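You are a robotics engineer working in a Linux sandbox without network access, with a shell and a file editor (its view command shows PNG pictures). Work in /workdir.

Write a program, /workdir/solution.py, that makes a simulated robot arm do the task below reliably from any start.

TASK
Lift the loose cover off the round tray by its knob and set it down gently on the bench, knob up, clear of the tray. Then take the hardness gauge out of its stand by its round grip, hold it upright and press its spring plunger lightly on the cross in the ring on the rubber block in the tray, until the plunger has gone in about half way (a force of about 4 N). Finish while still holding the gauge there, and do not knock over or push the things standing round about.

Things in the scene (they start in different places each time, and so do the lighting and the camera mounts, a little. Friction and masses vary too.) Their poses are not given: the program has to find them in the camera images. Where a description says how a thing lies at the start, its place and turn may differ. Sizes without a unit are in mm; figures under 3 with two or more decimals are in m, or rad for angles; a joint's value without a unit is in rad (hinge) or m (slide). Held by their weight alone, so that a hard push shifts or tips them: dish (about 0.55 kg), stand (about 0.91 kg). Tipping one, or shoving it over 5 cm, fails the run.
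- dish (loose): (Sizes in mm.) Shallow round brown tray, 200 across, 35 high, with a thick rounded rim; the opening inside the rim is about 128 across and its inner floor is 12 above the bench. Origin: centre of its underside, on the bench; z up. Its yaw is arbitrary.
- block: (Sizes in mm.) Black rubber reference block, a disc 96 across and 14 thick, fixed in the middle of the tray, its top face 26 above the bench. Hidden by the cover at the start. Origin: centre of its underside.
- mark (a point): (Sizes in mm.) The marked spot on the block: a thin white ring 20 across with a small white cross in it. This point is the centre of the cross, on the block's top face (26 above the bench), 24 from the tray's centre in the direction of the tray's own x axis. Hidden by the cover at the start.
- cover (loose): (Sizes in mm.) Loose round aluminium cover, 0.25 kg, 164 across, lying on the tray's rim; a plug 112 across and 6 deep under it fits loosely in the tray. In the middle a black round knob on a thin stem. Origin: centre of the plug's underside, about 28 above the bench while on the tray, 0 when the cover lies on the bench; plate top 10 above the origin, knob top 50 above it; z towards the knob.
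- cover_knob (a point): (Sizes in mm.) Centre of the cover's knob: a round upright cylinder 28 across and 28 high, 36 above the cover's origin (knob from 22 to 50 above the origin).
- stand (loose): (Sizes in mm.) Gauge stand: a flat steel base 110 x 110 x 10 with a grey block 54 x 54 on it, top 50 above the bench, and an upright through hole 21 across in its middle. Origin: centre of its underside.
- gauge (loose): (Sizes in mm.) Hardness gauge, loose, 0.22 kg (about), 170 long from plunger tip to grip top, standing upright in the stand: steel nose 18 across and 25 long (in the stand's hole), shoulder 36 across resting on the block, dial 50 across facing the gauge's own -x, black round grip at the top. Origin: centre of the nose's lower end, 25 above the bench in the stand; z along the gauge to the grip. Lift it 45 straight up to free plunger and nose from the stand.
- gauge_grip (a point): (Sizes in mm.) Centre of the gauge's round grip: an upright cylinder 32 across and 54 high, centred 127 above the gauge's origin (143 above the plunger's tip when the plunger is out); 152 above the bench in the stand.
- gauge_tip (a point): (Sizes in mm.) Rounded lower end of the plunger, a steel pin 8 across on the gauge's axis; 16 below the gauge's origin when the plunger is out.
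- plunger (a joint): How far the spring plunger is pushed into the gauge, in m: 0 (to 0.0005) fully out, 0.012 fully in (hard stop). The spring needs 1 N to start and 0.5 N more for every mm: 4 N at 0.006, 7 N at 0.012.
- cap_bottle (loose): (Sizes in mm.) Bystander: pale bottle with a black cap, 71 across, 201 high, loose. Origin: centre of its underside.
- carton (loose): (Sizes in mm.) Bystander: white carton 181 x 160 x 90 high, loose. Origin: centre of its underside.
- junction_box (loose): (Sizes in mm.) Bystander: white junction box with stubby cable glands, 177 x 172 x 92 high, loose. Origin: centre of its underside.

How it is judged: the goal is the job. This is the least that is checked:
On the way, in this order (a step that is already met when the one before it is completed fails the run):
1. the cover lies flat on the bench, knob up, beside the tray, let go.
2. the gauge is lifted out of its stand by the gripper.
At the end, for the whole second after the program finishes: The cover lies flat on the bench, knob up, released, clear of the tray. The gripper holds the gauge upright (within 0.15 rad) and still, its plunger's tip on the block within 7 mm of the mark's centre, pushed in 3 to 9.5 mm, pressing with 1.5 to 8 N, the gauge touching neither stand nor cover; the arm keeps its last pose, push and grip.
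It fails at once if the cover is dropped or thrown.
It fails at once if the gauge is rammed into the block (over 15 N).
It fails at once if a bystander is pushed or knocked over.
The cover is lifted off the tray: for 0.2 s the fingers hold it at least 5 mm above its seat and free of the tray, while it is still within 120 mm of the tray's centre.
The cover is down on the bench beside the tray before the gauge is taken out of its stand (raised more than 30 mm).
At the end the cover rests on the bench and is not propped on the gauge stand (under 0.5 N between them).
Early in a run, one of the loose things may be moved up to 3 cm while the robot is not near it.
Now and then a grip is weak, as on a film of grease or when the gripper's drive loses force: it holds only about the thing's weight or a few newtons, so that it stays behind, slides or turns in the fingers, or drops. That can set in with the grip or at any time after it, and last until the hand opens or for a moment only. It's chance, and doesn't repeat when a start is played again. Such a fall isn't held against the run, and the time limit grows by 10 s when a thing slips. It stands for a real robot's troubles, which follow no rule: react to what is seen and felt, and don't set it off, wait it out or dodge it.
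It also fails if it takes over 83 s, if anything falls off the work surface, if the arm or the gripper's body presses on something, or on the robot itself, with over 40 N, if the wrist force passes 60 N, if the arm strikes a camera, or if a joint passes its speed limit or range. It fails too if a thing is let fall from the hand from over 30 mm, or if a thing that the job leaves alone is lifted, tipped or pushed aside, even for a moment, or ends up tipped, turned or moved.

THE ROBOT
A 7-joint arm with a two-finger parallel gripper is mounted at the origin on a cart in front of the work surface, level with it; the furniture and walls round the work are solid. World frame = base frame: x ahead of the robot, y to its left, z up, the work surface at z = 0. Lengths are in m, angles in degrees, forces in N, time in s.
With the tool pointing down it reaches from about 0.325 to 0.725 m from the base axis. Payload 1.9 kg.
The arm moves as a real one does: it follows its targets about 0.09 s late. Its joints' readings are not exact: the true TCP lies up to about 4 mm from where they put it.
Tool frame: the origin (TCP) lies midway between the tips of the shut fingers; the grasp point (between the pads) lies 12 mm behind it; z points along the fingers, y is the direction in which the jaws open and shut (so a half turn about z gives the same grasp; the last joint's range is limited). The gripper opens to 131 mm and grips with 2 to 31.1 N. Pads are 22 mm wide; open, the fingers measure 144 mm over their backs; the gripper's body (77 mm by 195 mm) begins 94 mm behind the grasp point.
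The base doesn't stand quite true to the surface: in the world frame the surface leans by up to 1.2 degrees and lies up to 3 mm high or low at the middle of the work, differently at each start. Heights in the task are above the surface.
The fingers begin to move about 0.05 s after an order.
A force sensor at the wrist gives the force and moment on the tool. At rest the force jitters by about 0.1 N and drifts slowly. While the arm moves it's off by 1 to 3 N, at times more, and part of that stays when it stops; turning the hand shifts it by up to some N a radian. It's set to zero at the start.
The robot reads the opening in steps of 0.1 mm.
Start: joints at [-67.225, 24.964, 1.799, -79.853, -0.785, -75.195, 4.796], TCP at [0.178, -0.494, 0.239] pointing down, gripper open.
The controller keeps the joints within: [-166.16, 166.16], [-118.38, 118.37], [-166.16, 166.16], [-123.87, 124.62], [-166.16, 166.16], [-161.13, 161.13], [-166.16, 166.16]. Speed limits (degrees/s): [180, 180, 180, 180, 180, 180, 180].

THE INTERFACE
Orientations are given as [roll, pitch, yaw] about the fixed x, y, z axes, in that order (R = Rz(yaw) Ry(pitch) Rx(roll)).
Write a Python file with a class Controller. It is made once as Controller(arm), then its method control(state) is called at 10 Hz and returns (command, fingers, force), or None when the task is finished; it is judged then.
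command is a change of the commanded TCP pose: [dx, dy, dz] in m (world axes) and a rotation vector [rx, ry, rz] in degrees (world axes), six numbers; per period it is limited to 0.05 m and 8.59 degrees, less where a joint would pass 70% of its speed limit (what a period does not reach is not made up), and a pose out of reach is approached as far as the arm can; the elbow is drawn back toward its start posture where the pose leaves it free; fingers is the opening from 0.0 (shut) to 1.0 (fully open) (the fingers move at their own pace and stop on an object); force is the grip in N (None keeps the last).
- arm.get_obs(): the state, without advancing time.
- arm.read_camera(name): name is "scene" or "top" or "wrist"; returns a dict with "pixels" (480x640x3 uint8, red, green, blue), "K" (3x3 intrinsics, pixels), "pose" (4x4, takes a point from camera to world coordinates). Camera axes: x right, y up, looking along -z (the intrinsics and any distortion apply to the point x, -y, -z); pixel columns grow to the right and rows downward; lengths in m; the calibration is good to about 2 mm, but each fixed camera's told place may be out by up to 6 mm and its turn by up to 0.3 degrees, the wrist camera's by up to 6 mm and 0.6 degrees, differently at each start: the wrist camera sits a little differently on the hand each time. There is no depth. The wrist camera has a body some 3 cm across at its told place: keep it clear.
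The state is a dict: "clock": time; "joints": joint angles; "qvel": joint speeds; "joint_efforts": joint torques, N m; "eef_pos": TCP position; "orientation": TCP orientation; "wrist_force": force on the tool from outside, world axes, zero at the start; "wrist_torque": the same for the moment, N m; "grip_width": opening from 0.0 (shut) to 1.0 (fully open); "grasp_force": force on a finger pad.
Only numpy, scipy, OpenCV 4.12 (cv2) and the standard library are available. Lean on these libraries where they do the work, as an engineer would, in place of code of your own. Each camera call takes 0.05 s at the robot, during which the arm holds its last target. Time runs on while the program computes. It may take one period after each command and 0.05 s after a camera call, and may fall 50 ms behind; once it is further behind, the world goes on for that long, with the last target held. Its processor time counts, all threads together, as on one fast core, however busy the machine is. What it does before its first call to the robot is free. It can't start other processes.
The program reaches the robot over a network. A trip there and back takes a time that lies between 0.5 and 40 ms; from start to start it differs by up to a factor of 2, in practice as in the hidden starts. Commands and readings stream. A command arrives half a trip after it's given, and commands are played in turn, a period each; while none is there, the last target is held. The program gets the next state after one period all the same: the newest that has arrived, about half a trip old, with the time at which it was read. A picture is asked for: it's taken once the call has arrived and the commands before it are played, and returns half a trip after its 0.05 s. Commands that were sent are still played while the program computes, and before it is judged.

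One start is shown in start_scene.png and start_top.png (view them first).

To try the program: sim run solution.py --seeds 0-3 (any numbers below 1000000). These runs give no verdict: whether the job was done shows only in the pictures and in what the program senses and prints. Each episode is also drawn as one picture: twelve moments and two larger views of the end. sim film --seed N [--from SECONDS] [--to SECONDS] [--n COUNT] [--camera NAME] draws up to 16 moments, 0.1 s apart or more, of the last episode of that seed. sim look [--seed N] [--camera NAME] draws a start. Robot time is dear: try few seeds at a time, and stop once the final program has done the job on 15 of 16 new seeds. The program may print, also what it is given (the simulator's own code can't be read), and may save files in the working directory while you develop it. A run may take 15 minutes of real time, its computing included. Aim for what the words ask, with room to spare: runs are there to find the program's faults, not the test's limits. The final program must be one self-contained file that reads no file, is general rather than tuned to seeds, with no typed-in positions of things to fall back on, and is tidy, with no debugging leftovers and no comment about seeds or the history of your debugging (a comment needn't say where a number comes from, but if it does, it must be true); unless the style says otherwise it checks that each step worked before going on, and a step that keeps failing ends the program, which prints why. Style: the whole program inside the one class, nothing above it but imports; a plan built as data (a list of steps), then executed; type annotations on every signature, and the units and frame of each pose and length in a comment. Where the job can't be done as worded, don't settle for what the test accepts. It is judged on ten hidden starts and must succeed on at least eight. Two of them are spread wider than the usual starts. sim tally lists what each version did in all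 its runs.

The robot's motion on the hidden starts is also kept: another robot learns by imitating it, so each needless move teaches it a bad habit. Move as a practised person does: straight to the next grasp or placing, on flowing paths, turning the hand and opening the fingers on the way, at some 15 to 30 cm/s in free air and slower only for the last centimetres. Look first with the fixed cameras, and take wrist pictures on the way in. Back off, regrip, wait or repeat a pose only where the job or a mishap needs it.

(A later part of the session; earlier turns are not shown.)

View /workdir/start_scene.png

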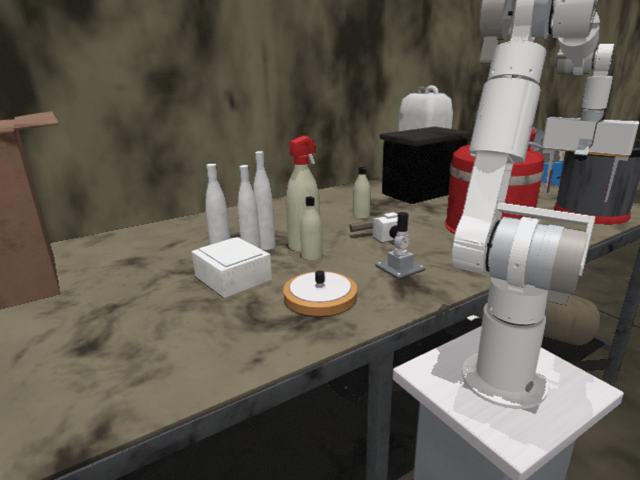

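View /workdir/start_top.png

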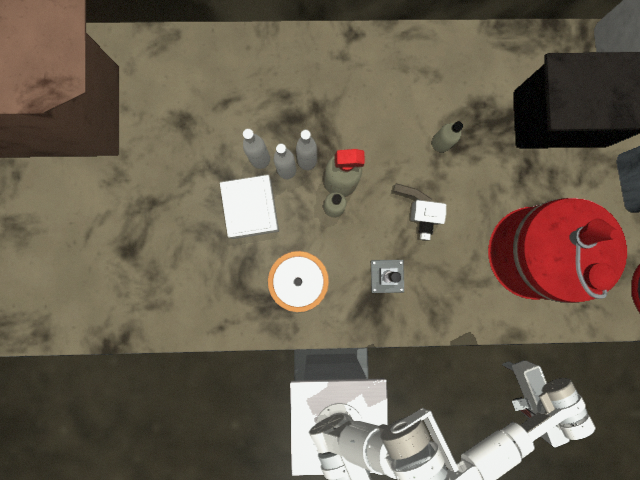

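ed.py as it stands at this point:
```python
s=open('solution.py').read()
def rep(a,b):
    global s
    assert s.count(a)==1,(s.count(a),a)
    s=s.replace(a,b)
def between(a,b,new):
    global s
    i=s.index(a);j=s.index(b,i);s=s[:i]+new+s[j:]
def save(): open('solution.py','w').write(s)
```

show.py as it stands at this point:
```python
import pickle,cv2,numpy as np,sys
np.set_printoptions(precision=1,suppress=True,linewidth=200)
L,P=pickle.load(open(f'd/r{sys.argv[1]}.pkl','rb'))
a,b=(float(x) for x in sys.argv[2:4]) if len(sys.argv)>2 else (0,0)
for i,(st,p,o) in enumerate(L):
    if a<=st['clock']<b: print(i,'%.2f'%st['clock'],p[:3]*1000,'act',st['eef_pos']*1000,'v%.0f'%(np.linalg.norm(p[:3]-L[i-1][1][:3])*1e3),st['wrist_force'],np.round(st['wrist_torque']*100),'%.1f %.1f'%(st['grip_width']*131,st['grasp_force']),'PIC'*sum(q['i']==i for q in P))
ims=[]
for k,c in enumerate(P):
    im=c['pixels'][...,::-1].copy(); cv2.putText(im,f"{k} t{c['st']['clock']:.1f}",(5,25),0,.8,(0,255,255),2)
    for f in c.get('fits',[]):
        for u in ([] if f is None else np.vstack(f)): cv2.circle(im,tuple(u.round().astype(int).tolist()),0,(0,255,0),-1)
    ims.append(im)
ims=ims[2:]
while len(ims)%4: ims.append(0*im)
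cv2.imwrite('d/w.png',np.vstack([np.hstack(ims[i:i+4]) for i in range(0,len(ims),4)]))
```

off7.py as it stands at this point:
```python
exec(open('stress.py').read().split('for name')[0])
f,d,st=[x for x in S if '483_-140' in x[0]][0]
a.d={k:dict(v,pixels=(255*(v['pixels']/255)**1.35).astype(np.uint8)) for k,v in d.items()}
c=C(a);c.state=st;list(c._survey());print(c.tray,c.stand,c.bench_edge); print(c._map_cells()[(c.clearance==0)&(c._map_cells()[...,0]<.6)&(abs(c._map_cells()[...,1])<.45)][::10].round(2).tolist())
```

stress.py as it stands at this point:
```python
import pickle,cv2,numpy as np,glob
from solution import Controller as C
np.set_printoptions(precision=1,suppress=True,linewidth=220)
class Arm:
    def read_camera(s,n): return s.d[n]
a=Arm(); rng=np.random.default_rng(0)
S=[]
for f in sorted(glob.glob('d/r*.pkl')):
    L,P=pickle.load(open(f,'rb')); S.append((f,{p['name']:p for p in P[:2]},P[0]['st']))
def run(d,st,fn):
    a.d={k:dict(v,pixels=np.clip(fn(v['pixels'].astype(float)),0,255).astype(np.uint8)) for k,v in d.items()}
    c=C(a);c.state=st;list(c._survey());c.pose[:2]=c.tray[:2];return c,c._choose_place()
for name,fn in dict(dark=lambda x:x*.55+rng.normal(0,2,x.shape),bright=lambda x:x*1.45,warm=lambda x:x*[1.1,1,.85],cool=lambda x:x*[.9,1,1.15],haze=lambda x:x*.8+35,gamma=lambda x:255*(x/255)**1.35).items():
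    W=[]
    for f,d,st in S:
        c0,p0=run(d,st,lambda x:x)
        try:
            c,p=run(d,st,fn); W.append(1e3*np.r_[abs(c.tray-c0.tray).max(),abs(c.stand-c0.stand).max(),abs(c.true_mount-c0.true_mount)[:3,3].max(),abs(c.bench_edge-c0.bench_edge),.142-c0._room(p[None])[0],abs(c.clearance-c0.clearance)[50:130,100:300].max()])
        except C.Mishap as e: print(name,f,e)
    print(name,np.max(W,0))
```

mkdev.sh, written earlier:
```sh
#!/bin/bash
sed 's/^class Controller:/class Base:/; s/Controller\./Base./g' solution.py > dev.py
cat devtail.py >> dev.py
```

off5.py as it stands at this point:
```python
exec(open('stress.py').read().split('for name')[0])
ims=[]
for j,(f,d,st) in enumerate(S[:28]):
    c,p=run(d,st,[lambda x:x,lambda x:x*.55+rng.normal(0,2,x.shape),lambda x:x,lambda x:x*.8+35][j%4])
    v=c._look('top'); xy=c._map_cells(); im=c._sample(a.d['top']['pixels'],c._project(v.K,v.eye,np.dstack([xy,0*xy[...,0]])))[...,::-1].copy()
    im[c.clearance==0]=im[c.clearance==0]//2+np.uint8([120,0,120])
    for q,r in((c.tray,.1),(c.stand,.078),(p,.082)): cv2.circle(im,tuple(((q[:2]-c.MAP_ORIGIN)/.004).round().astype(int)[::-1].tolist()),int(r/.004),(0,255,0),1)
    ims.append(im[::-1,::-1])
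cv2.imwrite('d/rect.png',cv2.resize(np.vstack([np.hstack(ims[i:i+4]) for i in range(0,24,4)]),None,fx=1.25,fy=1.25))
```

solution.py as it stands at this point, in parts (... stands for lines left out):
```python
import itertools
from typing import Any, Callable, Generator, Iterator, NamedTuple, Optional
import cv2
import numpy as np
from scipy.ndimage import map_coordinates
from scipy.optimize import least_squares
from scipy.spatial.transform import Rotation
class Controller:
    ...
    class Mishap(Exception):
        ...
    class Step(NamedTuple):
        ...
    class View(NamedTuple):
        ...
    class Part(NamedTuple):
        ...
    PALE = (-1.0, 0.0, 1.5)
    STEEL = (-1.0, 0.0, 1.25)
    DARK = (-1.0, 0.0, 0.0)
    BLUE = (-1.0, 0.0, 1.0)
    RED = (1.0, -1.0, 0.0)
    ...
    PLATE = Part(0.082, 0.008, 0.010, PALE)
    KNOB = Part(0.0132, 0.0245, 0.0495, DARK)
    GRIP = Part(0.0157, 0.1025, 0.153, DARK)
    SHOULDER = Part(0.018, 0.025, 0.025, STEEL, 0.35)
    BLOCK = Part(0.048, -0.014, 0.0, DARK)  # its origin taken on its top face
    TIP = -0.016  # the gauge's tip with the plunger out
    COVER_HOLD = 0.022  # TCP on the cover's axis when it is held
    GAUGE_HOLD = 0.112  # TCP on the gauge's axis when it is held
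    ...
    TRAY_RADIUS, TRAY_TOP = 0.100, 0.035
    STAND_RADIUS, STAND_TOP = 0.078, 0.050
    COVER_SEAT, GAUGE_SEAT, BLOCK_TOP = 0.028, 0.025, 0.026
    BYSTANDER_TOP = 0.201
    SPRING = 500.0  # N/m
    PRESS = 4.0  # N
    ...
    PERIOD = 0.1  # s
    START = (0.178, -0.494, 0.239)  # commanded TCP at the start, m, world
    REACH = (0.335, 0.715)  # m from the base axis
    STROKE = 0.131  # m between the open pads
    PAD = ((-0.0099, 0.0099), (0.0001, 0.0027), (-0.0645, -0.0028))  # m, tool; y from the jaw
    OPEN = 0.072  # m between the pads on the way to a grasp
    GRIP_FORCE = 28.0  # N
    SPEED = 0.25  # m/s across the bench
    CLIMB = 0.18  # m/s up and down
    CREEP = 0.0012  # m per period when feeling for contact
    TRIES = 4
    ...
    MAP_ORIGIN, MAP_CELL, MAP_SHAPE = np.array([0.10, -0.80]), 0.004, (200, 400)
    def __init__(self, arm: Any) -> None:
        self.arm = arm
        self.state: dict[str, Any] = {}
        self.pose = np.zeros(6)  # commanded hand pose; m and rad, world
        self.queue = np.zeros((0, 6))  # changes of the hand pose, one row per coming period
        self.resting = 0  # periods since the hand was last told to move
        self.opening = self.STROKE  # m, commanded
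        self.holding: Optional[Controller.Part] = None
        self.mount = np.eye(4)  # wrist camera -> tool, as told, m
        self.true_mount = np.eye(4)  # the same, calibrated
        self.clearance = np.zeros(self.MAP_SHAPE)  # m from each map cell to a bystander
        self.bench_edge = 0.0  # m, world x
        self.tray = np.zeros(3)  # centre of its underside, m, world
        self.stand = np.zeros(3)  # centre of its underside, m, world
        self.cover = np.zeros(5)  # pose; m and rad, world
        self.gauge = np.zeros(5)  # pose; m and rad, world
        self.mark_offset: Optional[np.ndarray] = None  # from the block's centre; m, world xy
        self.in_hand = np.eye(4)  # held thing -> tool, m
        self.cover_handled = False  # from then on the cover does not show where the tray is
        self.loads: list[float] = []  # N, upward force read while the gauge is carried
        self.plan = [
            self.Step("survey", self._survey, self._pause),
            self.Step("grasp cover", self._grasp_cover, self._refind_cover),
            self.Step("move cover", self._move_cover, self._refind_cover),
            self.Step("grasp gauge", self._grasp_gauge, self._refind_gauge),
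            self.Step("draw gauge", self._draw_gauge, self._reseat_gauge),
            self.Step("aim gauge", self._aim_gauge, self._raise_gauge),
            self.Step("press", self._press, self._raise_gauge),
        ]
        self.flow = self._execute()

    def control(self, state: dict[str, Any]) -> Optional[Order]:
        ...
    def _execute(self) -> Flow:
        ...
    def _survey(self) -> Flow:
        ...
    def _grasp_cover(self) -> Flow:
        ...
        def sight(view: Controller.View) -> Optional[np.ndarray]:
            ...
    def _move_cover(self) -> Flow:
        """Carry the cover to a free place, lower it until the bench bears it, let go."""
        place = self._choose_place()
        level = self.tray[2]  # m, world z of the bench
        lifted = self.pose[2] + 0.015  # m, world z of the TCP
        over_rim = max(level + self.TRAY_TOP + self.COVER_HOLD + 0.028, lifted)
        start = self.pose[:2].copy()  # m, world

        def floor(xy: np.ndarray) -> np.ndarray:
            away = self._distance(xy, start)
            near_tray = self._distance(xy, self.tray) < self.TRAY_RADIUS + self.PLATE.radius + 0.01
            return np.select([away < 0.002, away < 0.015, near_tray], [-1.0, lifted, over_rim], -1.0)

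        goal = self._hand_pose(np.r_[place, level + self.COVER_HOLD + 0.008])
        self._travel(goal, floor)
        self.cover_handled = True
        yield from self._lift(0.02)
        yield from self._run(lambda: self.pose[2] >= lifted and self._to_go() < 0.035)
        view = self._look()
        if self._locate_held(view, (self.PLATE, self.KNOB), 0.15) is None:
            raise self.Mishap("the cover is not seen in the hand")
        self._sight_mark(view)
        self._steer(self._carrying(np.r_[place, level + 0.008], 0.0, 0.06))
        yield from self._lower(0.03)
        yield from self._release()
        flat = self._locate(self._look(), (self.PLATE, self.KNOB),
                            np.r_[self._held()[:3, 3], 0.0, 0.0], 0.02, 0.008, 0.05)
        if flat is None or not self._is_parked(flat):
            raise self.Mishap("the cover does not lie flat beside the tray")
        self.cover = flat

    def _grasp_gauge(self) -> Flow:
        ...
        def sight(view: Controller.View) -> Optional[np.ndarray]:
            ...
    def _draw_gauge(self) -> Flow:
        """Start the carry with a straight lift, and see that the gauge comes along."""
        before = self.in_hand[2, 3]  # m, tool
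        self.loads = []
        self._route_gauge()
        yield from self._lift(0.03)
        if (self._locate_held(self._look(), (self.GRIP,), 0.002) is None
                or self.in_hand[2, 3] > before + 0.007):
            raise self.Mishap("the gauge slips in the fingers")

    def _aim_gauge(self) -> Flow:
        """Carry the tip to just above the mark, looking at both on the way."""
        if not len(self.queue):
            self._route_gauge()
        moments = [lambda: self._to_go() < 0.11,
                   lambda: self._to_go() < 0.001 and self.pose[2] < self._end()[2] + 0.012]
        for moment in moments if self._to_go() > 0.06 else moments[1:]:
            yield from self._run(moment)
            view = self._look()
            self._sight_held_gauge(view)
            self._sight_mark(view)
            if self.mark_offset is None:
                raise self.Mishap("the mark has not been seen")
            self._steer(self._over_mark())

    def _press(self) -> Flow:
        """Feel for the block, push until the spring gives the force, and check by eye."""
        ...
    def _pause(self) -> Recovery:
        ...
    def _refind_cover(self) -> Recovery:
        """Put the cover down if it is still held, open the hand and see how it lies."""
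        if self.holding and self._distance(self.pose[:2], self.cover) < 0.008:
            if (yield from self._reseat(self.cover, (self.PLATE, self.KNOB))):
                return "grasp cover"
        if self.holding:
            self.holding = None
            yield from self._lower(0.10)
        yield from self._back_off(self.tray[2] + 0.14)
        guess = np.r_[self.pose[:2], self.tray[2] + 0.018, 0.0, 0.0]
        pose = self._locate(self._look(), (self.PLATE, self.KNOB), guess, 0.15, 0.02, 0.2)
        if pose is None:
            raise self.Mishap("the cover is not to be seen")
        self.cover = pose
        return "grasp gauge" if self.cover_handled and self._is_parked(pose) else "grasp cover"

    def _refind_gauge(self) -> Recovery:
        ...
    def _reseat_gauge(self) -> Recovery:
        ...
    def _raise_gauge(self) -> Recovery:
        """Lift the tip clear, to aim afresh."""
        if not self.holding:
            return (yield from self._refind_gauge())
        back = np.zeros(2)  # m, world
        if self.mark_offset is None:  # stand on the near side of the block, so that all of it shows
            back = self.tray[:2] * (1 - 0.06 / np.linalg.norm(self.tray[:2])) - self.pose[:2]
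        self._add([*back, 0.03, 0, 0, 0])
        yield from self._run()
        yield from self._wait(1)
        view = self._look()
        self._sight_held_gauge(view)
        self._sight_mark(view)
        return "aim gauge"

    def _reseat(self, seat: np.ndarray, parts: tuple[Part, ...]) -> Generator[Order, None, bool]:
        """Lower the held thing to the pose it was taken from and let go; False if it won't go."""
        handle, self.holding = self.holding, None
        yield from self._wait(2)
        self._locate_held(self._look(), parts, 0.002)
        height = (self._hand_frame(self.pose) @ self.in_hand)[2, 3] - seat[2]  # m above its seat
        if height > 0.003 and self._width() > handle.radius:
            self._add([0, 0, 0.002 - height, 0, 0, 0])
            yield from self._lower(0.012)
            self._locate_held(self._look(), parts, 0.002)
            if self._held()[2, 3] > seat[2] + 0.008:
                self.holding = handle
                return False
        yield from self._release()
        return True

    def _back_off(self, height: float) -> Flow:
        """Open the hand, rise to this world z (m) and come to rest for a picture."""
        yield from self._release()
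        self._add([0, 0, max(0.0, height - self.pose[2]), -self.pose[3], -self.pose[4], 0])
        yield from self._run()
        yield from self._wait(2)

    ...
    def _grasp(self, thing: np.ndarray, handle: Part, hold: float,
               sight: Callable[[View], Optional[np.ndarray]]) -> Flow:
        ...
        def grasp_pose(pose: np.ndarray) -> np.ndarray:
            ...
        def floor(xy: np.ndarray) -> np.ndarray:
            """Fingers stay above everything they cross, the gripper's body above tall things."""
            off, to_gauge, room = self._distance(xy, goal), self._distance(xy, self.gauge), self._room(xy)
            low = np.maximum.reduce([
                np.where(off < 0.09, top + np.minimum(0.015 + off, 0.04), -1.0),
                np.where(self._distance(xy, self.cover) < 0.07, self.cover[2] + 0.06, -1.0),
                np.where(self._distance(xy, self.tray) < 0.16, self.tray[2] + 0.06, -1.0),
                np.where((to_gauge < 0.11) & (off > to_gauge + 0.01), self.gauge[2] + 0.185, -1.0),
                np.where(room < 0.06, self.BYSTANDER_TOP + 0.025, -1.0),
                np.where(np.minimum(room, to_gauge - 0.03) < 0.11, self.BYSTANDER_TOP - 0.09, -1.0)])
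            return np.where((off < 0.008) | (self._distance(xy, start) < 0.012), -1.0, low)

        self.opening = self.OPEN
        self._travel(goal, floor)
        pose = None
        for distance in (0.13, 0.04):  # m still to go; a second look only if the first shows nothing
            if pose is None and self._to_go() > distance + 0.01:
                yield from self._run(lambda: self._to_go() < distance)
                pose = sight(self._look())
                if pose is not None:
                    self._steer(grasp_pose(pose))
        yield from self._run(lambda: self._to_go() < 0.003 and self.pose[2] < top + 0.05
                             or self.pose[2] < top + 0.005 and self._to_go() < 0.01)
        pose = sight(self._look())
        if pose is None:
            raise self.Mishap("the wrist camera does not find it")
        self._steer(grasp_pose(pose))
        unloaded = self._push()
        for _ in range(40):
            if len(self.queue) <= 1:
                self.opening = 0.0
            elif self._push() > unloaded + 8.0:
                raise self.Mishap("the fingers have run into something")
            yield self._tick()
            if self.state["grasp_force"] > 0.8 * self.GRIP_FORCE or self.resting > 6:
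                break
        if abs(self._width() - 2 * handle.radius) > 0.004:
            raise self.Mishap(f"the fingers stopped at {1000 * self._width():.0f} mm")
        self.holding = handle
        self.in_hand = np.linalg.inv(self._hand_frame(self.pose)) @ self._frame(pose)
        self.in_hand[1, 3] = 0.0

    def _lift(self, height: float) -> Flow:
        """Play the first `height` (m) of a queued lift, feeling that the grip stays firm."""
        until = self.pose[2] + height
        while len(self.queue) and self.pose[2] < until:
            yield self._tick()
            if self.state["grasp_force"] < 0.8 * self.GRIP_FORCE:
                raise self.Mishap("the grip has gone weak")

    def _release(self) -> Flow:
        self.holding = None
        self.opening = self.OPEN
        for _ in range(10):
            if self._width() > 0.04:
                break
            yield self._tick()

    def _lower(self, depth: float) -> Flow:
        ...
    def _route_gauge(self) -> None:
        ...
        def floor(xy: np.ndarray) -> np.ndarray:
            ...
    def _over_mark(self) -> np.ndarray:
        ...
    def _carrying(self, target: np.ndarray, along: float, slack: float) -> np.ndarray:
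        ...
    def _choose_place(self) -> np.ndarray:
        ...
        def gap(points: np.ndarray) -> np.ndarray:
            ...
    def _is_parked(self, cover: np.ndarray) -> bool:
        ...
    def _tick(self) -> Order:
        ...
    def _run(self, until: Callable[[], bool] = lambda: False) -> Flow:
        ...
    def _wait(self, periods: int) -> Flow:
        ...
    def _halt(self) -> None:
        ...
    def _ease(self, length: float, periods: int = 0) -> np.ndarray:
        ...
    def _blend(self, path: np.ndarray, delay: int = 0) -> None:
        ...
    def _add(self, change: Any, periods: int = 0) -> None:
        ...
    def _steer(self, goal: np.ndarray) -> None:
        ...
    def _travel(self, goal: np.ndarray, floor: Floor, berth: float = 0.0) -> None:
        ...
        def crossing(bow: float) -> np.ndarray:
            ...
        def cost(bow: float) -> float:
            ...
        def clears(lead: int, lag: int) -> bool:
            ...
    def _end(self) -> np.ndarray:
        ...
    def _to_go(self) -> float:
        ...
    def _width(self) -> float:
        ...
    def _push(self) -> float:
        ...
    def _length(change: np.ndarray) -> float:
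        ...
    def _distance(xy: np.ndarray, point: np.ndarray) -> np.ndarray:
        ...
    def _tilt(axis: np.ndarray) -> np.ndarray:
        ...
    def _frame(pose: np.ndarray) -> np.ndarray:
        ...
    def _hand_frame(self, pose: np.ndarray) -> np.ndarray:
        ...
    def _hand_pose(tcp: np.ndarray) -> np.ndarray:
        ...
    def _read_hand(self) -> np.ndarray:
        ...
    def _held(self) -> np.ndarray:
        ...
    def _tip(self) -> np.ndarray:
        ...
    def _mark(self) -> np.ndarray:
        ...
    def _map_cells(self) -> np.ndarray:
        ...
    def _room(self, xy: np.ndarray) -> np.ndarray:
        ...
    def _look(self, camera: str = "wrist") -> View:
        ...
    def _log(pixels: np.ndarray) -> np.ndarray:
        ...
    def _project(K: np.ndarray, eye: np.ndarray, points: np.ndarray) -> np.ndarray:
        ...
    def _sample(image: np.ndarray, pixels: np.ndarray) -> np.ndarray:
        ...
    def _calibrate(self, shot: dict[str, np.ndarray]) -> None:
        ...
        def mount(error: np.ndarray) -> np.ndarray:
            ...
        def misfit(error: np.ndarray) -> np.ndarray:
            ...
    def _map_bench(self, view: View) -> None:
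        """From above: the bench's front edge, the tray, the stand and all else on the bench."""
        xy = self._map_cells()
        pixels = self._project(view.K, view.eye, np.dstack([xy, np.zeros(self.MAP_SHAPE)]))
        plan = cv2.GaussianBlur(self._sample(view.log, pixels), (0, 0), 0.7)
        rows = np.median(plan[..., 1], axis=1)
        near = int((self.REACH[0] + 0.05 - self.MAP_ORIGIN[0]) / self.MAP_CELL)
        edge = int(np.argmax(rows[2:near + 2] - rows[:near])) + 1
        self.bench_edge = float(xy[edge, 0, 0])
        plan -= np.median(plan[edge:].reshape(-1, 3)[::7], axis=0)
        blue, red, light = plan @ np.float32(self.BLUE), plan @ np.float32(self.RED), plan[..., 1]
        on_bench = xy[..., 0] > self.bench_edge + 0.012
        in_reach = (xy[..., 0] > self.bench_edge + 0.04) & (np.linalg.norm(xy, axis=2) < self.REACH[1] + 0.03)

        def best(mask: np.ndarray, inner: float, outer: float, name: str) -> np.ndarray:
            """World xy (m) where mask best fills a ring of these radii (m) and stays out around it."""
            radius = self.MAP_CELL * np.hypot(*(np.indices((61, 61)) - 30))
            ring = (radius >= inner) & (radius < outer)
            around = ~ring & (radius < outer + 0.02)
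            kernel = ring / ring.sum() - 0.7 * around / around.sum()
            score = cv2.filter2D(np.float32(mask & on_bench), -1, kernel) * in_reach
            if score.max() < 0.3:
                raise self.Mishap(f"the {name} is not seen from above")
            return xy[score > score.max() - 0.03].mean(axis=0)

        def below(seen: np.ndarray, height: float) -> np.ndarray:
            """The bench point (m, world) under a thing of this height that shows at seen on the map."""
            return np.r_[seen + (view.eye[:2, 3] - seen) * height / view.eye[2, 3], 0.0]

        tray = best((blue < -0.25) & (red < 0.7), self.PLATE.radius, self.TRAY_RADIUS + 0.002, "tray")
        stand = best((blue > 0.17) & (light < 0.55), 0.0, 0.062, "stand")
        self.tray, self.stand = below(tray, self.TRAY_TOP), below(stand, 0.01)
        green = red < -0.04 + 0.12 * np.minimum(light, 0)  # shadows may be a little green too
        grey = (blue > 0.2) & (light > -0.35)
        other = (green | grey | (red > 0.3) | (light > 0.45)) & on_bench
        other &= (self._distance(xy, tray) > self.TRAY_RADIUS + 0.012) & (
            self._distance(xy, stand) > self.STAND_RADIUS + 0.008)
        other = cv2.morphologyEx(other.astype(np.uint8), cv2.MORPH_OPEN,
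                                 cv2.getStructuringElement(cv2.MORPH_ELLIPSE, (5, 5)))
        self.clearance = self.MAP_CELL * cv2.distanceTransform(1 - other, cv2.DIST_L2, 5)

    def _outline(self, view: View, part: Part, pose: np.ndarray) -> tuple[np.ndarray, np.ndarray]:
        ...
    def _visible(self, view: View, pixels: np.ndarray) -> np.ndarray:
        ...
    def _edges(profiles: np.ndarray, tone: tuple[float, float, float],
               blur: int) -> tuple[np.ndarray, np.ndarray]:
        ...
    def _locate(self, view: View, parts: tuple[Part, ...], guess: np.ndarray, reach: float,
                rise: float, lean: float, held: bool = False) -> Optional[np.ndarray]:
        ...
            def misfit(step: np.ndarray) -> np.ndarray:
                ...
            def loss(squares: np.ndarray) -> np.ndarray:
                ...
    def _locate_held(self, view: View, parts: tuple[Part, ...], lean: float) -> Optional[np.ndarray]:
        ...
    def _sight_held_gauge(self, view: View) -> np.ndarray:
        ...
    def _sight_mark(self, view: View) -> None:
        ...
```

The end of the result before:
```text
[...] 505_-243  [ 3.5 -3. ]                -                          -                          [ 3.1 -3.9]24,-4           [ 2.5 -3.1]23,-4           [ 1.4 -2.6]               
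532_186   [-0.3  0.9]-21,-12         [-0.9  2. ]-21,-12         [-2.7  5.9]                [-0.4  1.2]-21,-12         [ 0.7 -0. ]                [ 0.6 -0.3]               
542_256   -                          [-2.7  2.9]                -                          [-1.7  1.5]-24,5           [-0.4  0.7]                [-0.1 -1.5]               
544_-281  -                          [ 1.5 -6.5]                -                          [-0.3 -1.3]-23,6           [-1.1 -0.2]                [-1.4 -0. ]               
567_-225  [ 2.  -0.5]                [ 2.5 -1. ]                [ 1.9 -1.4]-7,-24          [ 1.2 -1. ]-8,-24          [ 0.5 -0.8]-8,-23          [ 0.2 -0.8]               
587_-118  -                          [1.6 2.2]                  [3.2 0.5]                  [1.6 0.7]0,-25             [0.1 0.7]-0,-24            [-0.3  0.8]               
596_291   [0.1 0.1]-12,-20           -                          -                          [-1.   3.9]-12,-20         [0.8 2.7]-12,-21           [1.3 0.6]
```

```bash
cd /workdir; python3 - <<'E'
from ed import *
rep('''            if self.mark_offset is None:
                raise self.Mishap("the mark has not been seen")
            self._steer(self._over_mark())
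''','''            self._steer(self._over_mark())
        if self.mark_offset is None:
            raise self.Mishap("the mark has not been seen")
''')
rep('''        if self.mark_offset is None:  # stand on the near side of the block, so that all of it shows
            back = self.tray[:2] * (1 - 0.06 / np.linalg.norm(self.tray[:2])) - self.pose[:2]
''','''        if self.mark_offset is None and self._distance(self.pose[:2], self.tray) < 0.05:
            back = -0.05 * self.pose[:2] / np.linalg.norm(self.pose[:2])  # so that all the block shows
''')
save()
E
rm -f verbose; ./mkdev.sh; sim run dev.py --seeds 122-123
```

```text
seed 122: ran (19.17 s)
  peaks (forces smoothed over 0.04 s; joint_speed as a share of its limit): {'wrist_N': 5.19, 'joint_speed': 0.18}
  printed:
    4.7 s, move cover: it has slipped out of the fingers
    pressing with 3.9 N; as seen, the tip is 0.7 mm from the cross and 5.8 mm in, and the gauge leans 0.003 rad
    done: the gauge is pressed on the mark
    log 466_101
seed 123: ran (8.2 s)
  peaks (forces smoothed over 0.04 s; joint_speed as a share of its limit): {'wrist_N': 3.13, 'joint_speed': 0.13}
  printed:
    3.3 s, move cover: there is no free place for the cover
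    4.5 s, move cover: there is no free place for the cover
    5.7 s, move cover: there is no free place for the cover
    6.9 s, move cover: there is no free place for the cover
    giving up at 'move cover': it keeps failing
    log 496_-200
seed 122 drawn, picture: /workdir/pics/film_48_122.png
seed 123 drawn, picture: /workdir/pics/film_48_123.png
2 run
```

```bash
cd /workdir; python3 show.py 466_101 3.6 5.2 | cut -c1-140; cat > off7.py <<'E'
exec(open('stress.py').read().split('for name')[0])
f,d,st=[x for x in S if '496_-200' in x[0]][0]
a.d=d
c=C(a);c.state=st;list(c._survey());print(c.tray*1e3,c.stand*1e3,c.bench_edge)
v=c._look('top'); xy=c._map_cells(); im=c._sample(a.d['top']['pixels'],c._project(v.K,v.eye,np.dstack([xy,0*xy[...,0]])))[...,::-1].copy();i0=im.copy()
im[c.clearance==0]=im[c.clearance==0]//2+np.uint8([120,0,120])
L=np.log(cv2.GaussianBlur(i0.astype(np.float32),(0,0),.7)+8);L-=np.median(L[40:].reshape(-1,3),0)
g=lambda x:cv2.cvtColor(np.clip(x,0,255).astype(np.uint8),8)
cv2.imwrite('d/rect.png',cv2.resize(np.vstack([np.hstack([i0[::-1,::-1],im[::-1,::-1]]),np.hstack([g(128+(L[...,2]-L[...,1])*1200)[::-1,::-1],g(128+(L[...,0]-L[...,2])*400)[::-1,::-1]])]),None,fx=2.3,fy=2.3))
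E
python3 off7.py
```

View /workdir/d/rect.png

```text
34 3.67 [464.9 101.5  43.9] act [464.8 101.1  44.9] v0 [-0.1  0.8  0. ] [ 2. -2.  1.] 69.5 0.0 
35 3.77 [464.9 101.5  43.9] act [464.6 101.   43.8] v0 [-0.3  0.8 -0.1] [ 2.  0. -0.] 52.2 0.0 
36 3.87 [464.9 101.5  43.9] act [465.2 101.5  44. ] v0 [-0.5  0.9 -0. ] [ 2. -0.  1.] 31.2 0.0 
37 3.97 [464.9 101.5  44.3] act [465.2 101.3  44. ] v0 [-0.   0.2  0.4] [-1. -2.  1.] 27.4 28.0 
38 4.07 [464.9 101.5  47.4] act [465.2 101.3  44. ] v3 [0.1 0.  0.8] [-3. -1.  1.] 27.4 28.0 
39 4.17 [464.9 101.5  54.1] act [465.2 101.3  44.1] v7 [ 0.6 -0.  -2. ] [-12. -18.  -0.] 27.4 28.0 
40 4.27 [464.9 101.5  62.9] act [462.9 101.5  45.6] v9 [-1.1  0.9 -4.5] [2. 3. 0.] 27.4 28.0 
41 4.37 [464.4 102.3  71.7] act [463.3 101.9  52.7] v9 [-0.7  1.2 -3.3] [ 2. -1.  0.] 27.4 28.0 
42 4.47 [460.4 108.7  78.4] act [464.8 101.8  62.7] v10 [-0.5  0.3 -2.5] [-0. -0. -0.] 27.5 23.8 
43 4.57 [451.4 123.   81.5] act [464.7 102.5  71.8] v17 [ 0.2 -0.8 -2.6] [-14. -12.   0.] 25.8 23.5 
44 4.67 [447.7 129.   81.6] act [461.2 109.8  79. ] v7 [ 0.3 -0.8  0.4] [-4. -3.  1.] 3.3 0.0 
45 4.77 [447.7 129.   81.6] act [452.2 124.   81.9] v0 [0.  1.1 1.1] [9. 7. 0.] 3.3 0.0 
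46 4.87 [447.7 129.   81.6] act [447.7 130.4  81.8] v0 [-0.5  1.6 -0. ] [6. 4. 1.] 20.6 0.0 
47 4.97 [447.7 129.   82.2] act [447.2 129.1  81.6] v1 [-0.2  0.4  0.2] [1. 0. 1.] 41.6 0.0 
48 5.07 [447.7 129.   86.4] act [447.2 128.6  81.3] v4 [-0.6  0.8 -0.3] [2. 1. 1.] 63.0 0.0 
49 5.17 [447.7 129.   95.6] act [447.4 128.8  82. ] v9 [ 0.2  0.9 -0.3] [2. 0. 1.] 70.9 0.0 
[ 504.5 -190.8    0. ] [576.2  92.3   0. ] 0.264
```

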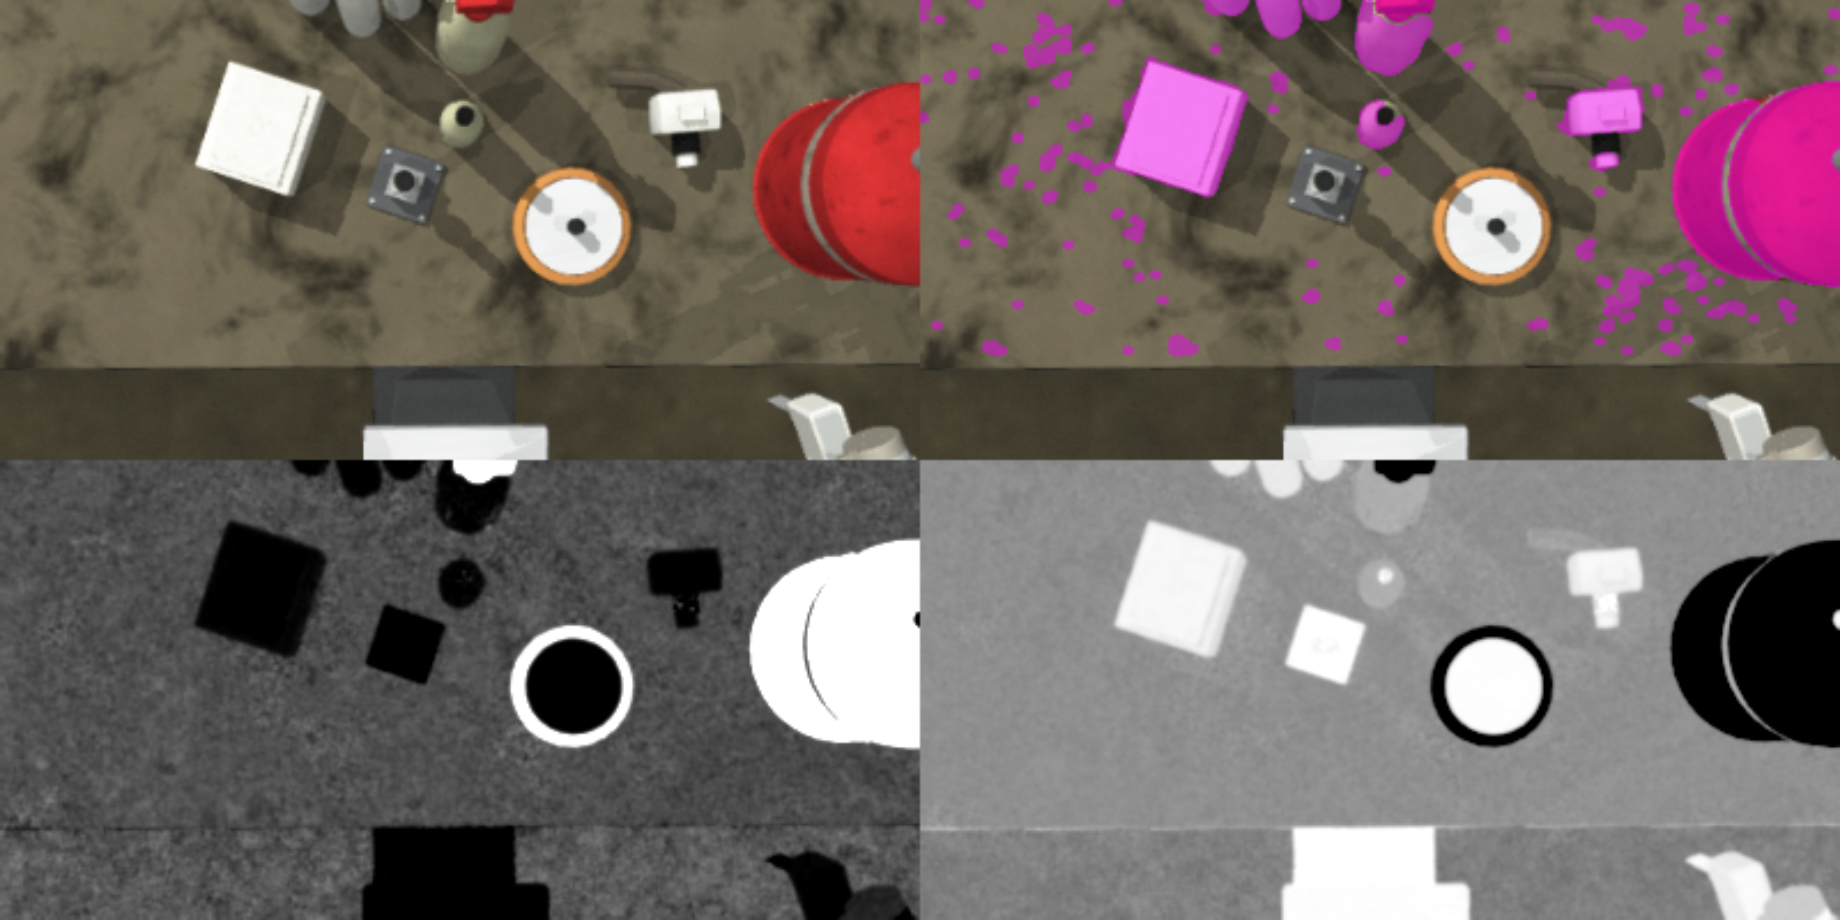

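```bash
cd /workdir; python3 - <<'E'
from ed import *
rep('''        plan -= np.median(plan[edge:].reshape(-1, 3)[::7], axis=0)
        blue, red, light = plan @ np.float32(self.BLUE), plan @ np.float32(self.RED), plan[..., 1]
''','''        tones = plan @ np.float32(self.BLUE), plan @ np.float32(self.RED), plan[..., 1]
        blue, red, light = (tone - np.median(tone[edge::2, ::2]) for tone in tones)  # bench = 0
''')
between("    def _lift(","    def _release",'''    def _lift(self, height: float = np.inf) -> Flow:
        """Play a queued carry, feeling that the grip stays firm, while the thing can still go back.

        Ends when the hand has risen by height (m) or has set off sideways.
        """
        while (len(self.queue) and self.pose[2] < self.gripped_at[2] + height
               and self._distance(self.pose[:2], self.gripped_at) < 0.005):
            yield self._tick()
            if self.state["grasp_force"] < 0.92 * self.GRIP_FORCE:
                raise self.Mishap("the grip has gone weak")

''')
rep("yield from self._lift(0.02)","yield from self._lift()")
rep('''slips in the fingers")
''','''slips in the fingers")
        yield from self._lift()
''')
rep("> 0.8 * self.GRIP_FORCE or","> 0.92 * self.GRIP_FORCE or")
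rep("        self.holding = handle\n        self.in_hand =","        self.holding, self.gripped_at = handle, self.pose[:3].copy()\n        self.in_hand =")
rep("        self.mount = np.eye(4)  #","        self.gripped_at = np.zeros(3)  # TCP at the last grasp; m, world\n        self.mount = np.eye(4)  #")
rep("self._distance(self.pose[:2], self.cover) < 0.008:","self._distance(self.pose[:2], self.gripped_at) < 0.03:")
rep('''        yield from self._wait(2)
        self._locate_held(''','''        self._add([*(self.gripped_at - self._end()[:3])[:2], 0, 0, 0, 0])
        yield from self._run()
        yield from self._wait(1)
        self._locate_held(''')
save()
E
python3 stress.py; sed -i 's/S\[:28\]/S[::-1]/; s/range(0,24,4)/range(0,32,4)/; s/fx=1.25,fy=1.25/fx=1.1,fy=1.1/' off5.py; python3 off5.py
python3 - <<'E'
import pickle,glob
o=[]
for f in sorted(glob.glob('d/r*.pkl')):
    L,P=pickle.load(open(f,'rb')); g=[l[0]['grasp_force'] for l in L]
    o.append((f[3:-4],round(min([g[i] for i in range(1,len(g)) if L[i][2]==0 and g[i-1]>25.8 and L[i-1][2]==0] or [0]),1)))
print(o)
E
```

View /workdir/d/rect.png

```text
dark [ 2.   1.5  0.8  4.   9.3 36.7]
bright [2.  1.3 0.8 0.  8.5 5.6]
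warm [0.  1.2 0.2 0.  8.5 6.4]
cool [2.  1.3 0.3 0.  8.5 4. ]
haze [  2.    2.    0.3   4.  106.8 196.7]
gamma [ 2.   2.2  0.3  0.   8.5 14.4]
[('357_240', 27.9), ('402_158', 19.4), ('404_-155', 2.0), ('404_-158', 28.0), ('414_194', 0.3), ('420_-112', 27.8), ('428_-251', 27.9), ('431_144', 28.0), ('436_-137', 27.9), ('436_-195', 28.0), ('439_81', 3.0), ('445_259', 28.0), ('447_-135', 27.9), ('466_-208', 2.8), ('466_101', 23.8), ('478_-294', 27.8), ('483_-140', 27.9), ('491_-112', 27.9), ('491_-249', 27.9), ('495_-212', 27.9), ('496_-200', 28.0), ('496_-69', 27.9), ('497_-56', 28.0), ('503_-245', 27.9), ('503_101', 27.9), ('504_286', 28.0), ('505_-243', 4.2), ('532_186', 27.8), ('542_256', 0.0), ('544_-281', 0.0), ('567_-225', 28.0), ('587_-118', 23.0), ('596_291', 3.0)]
```

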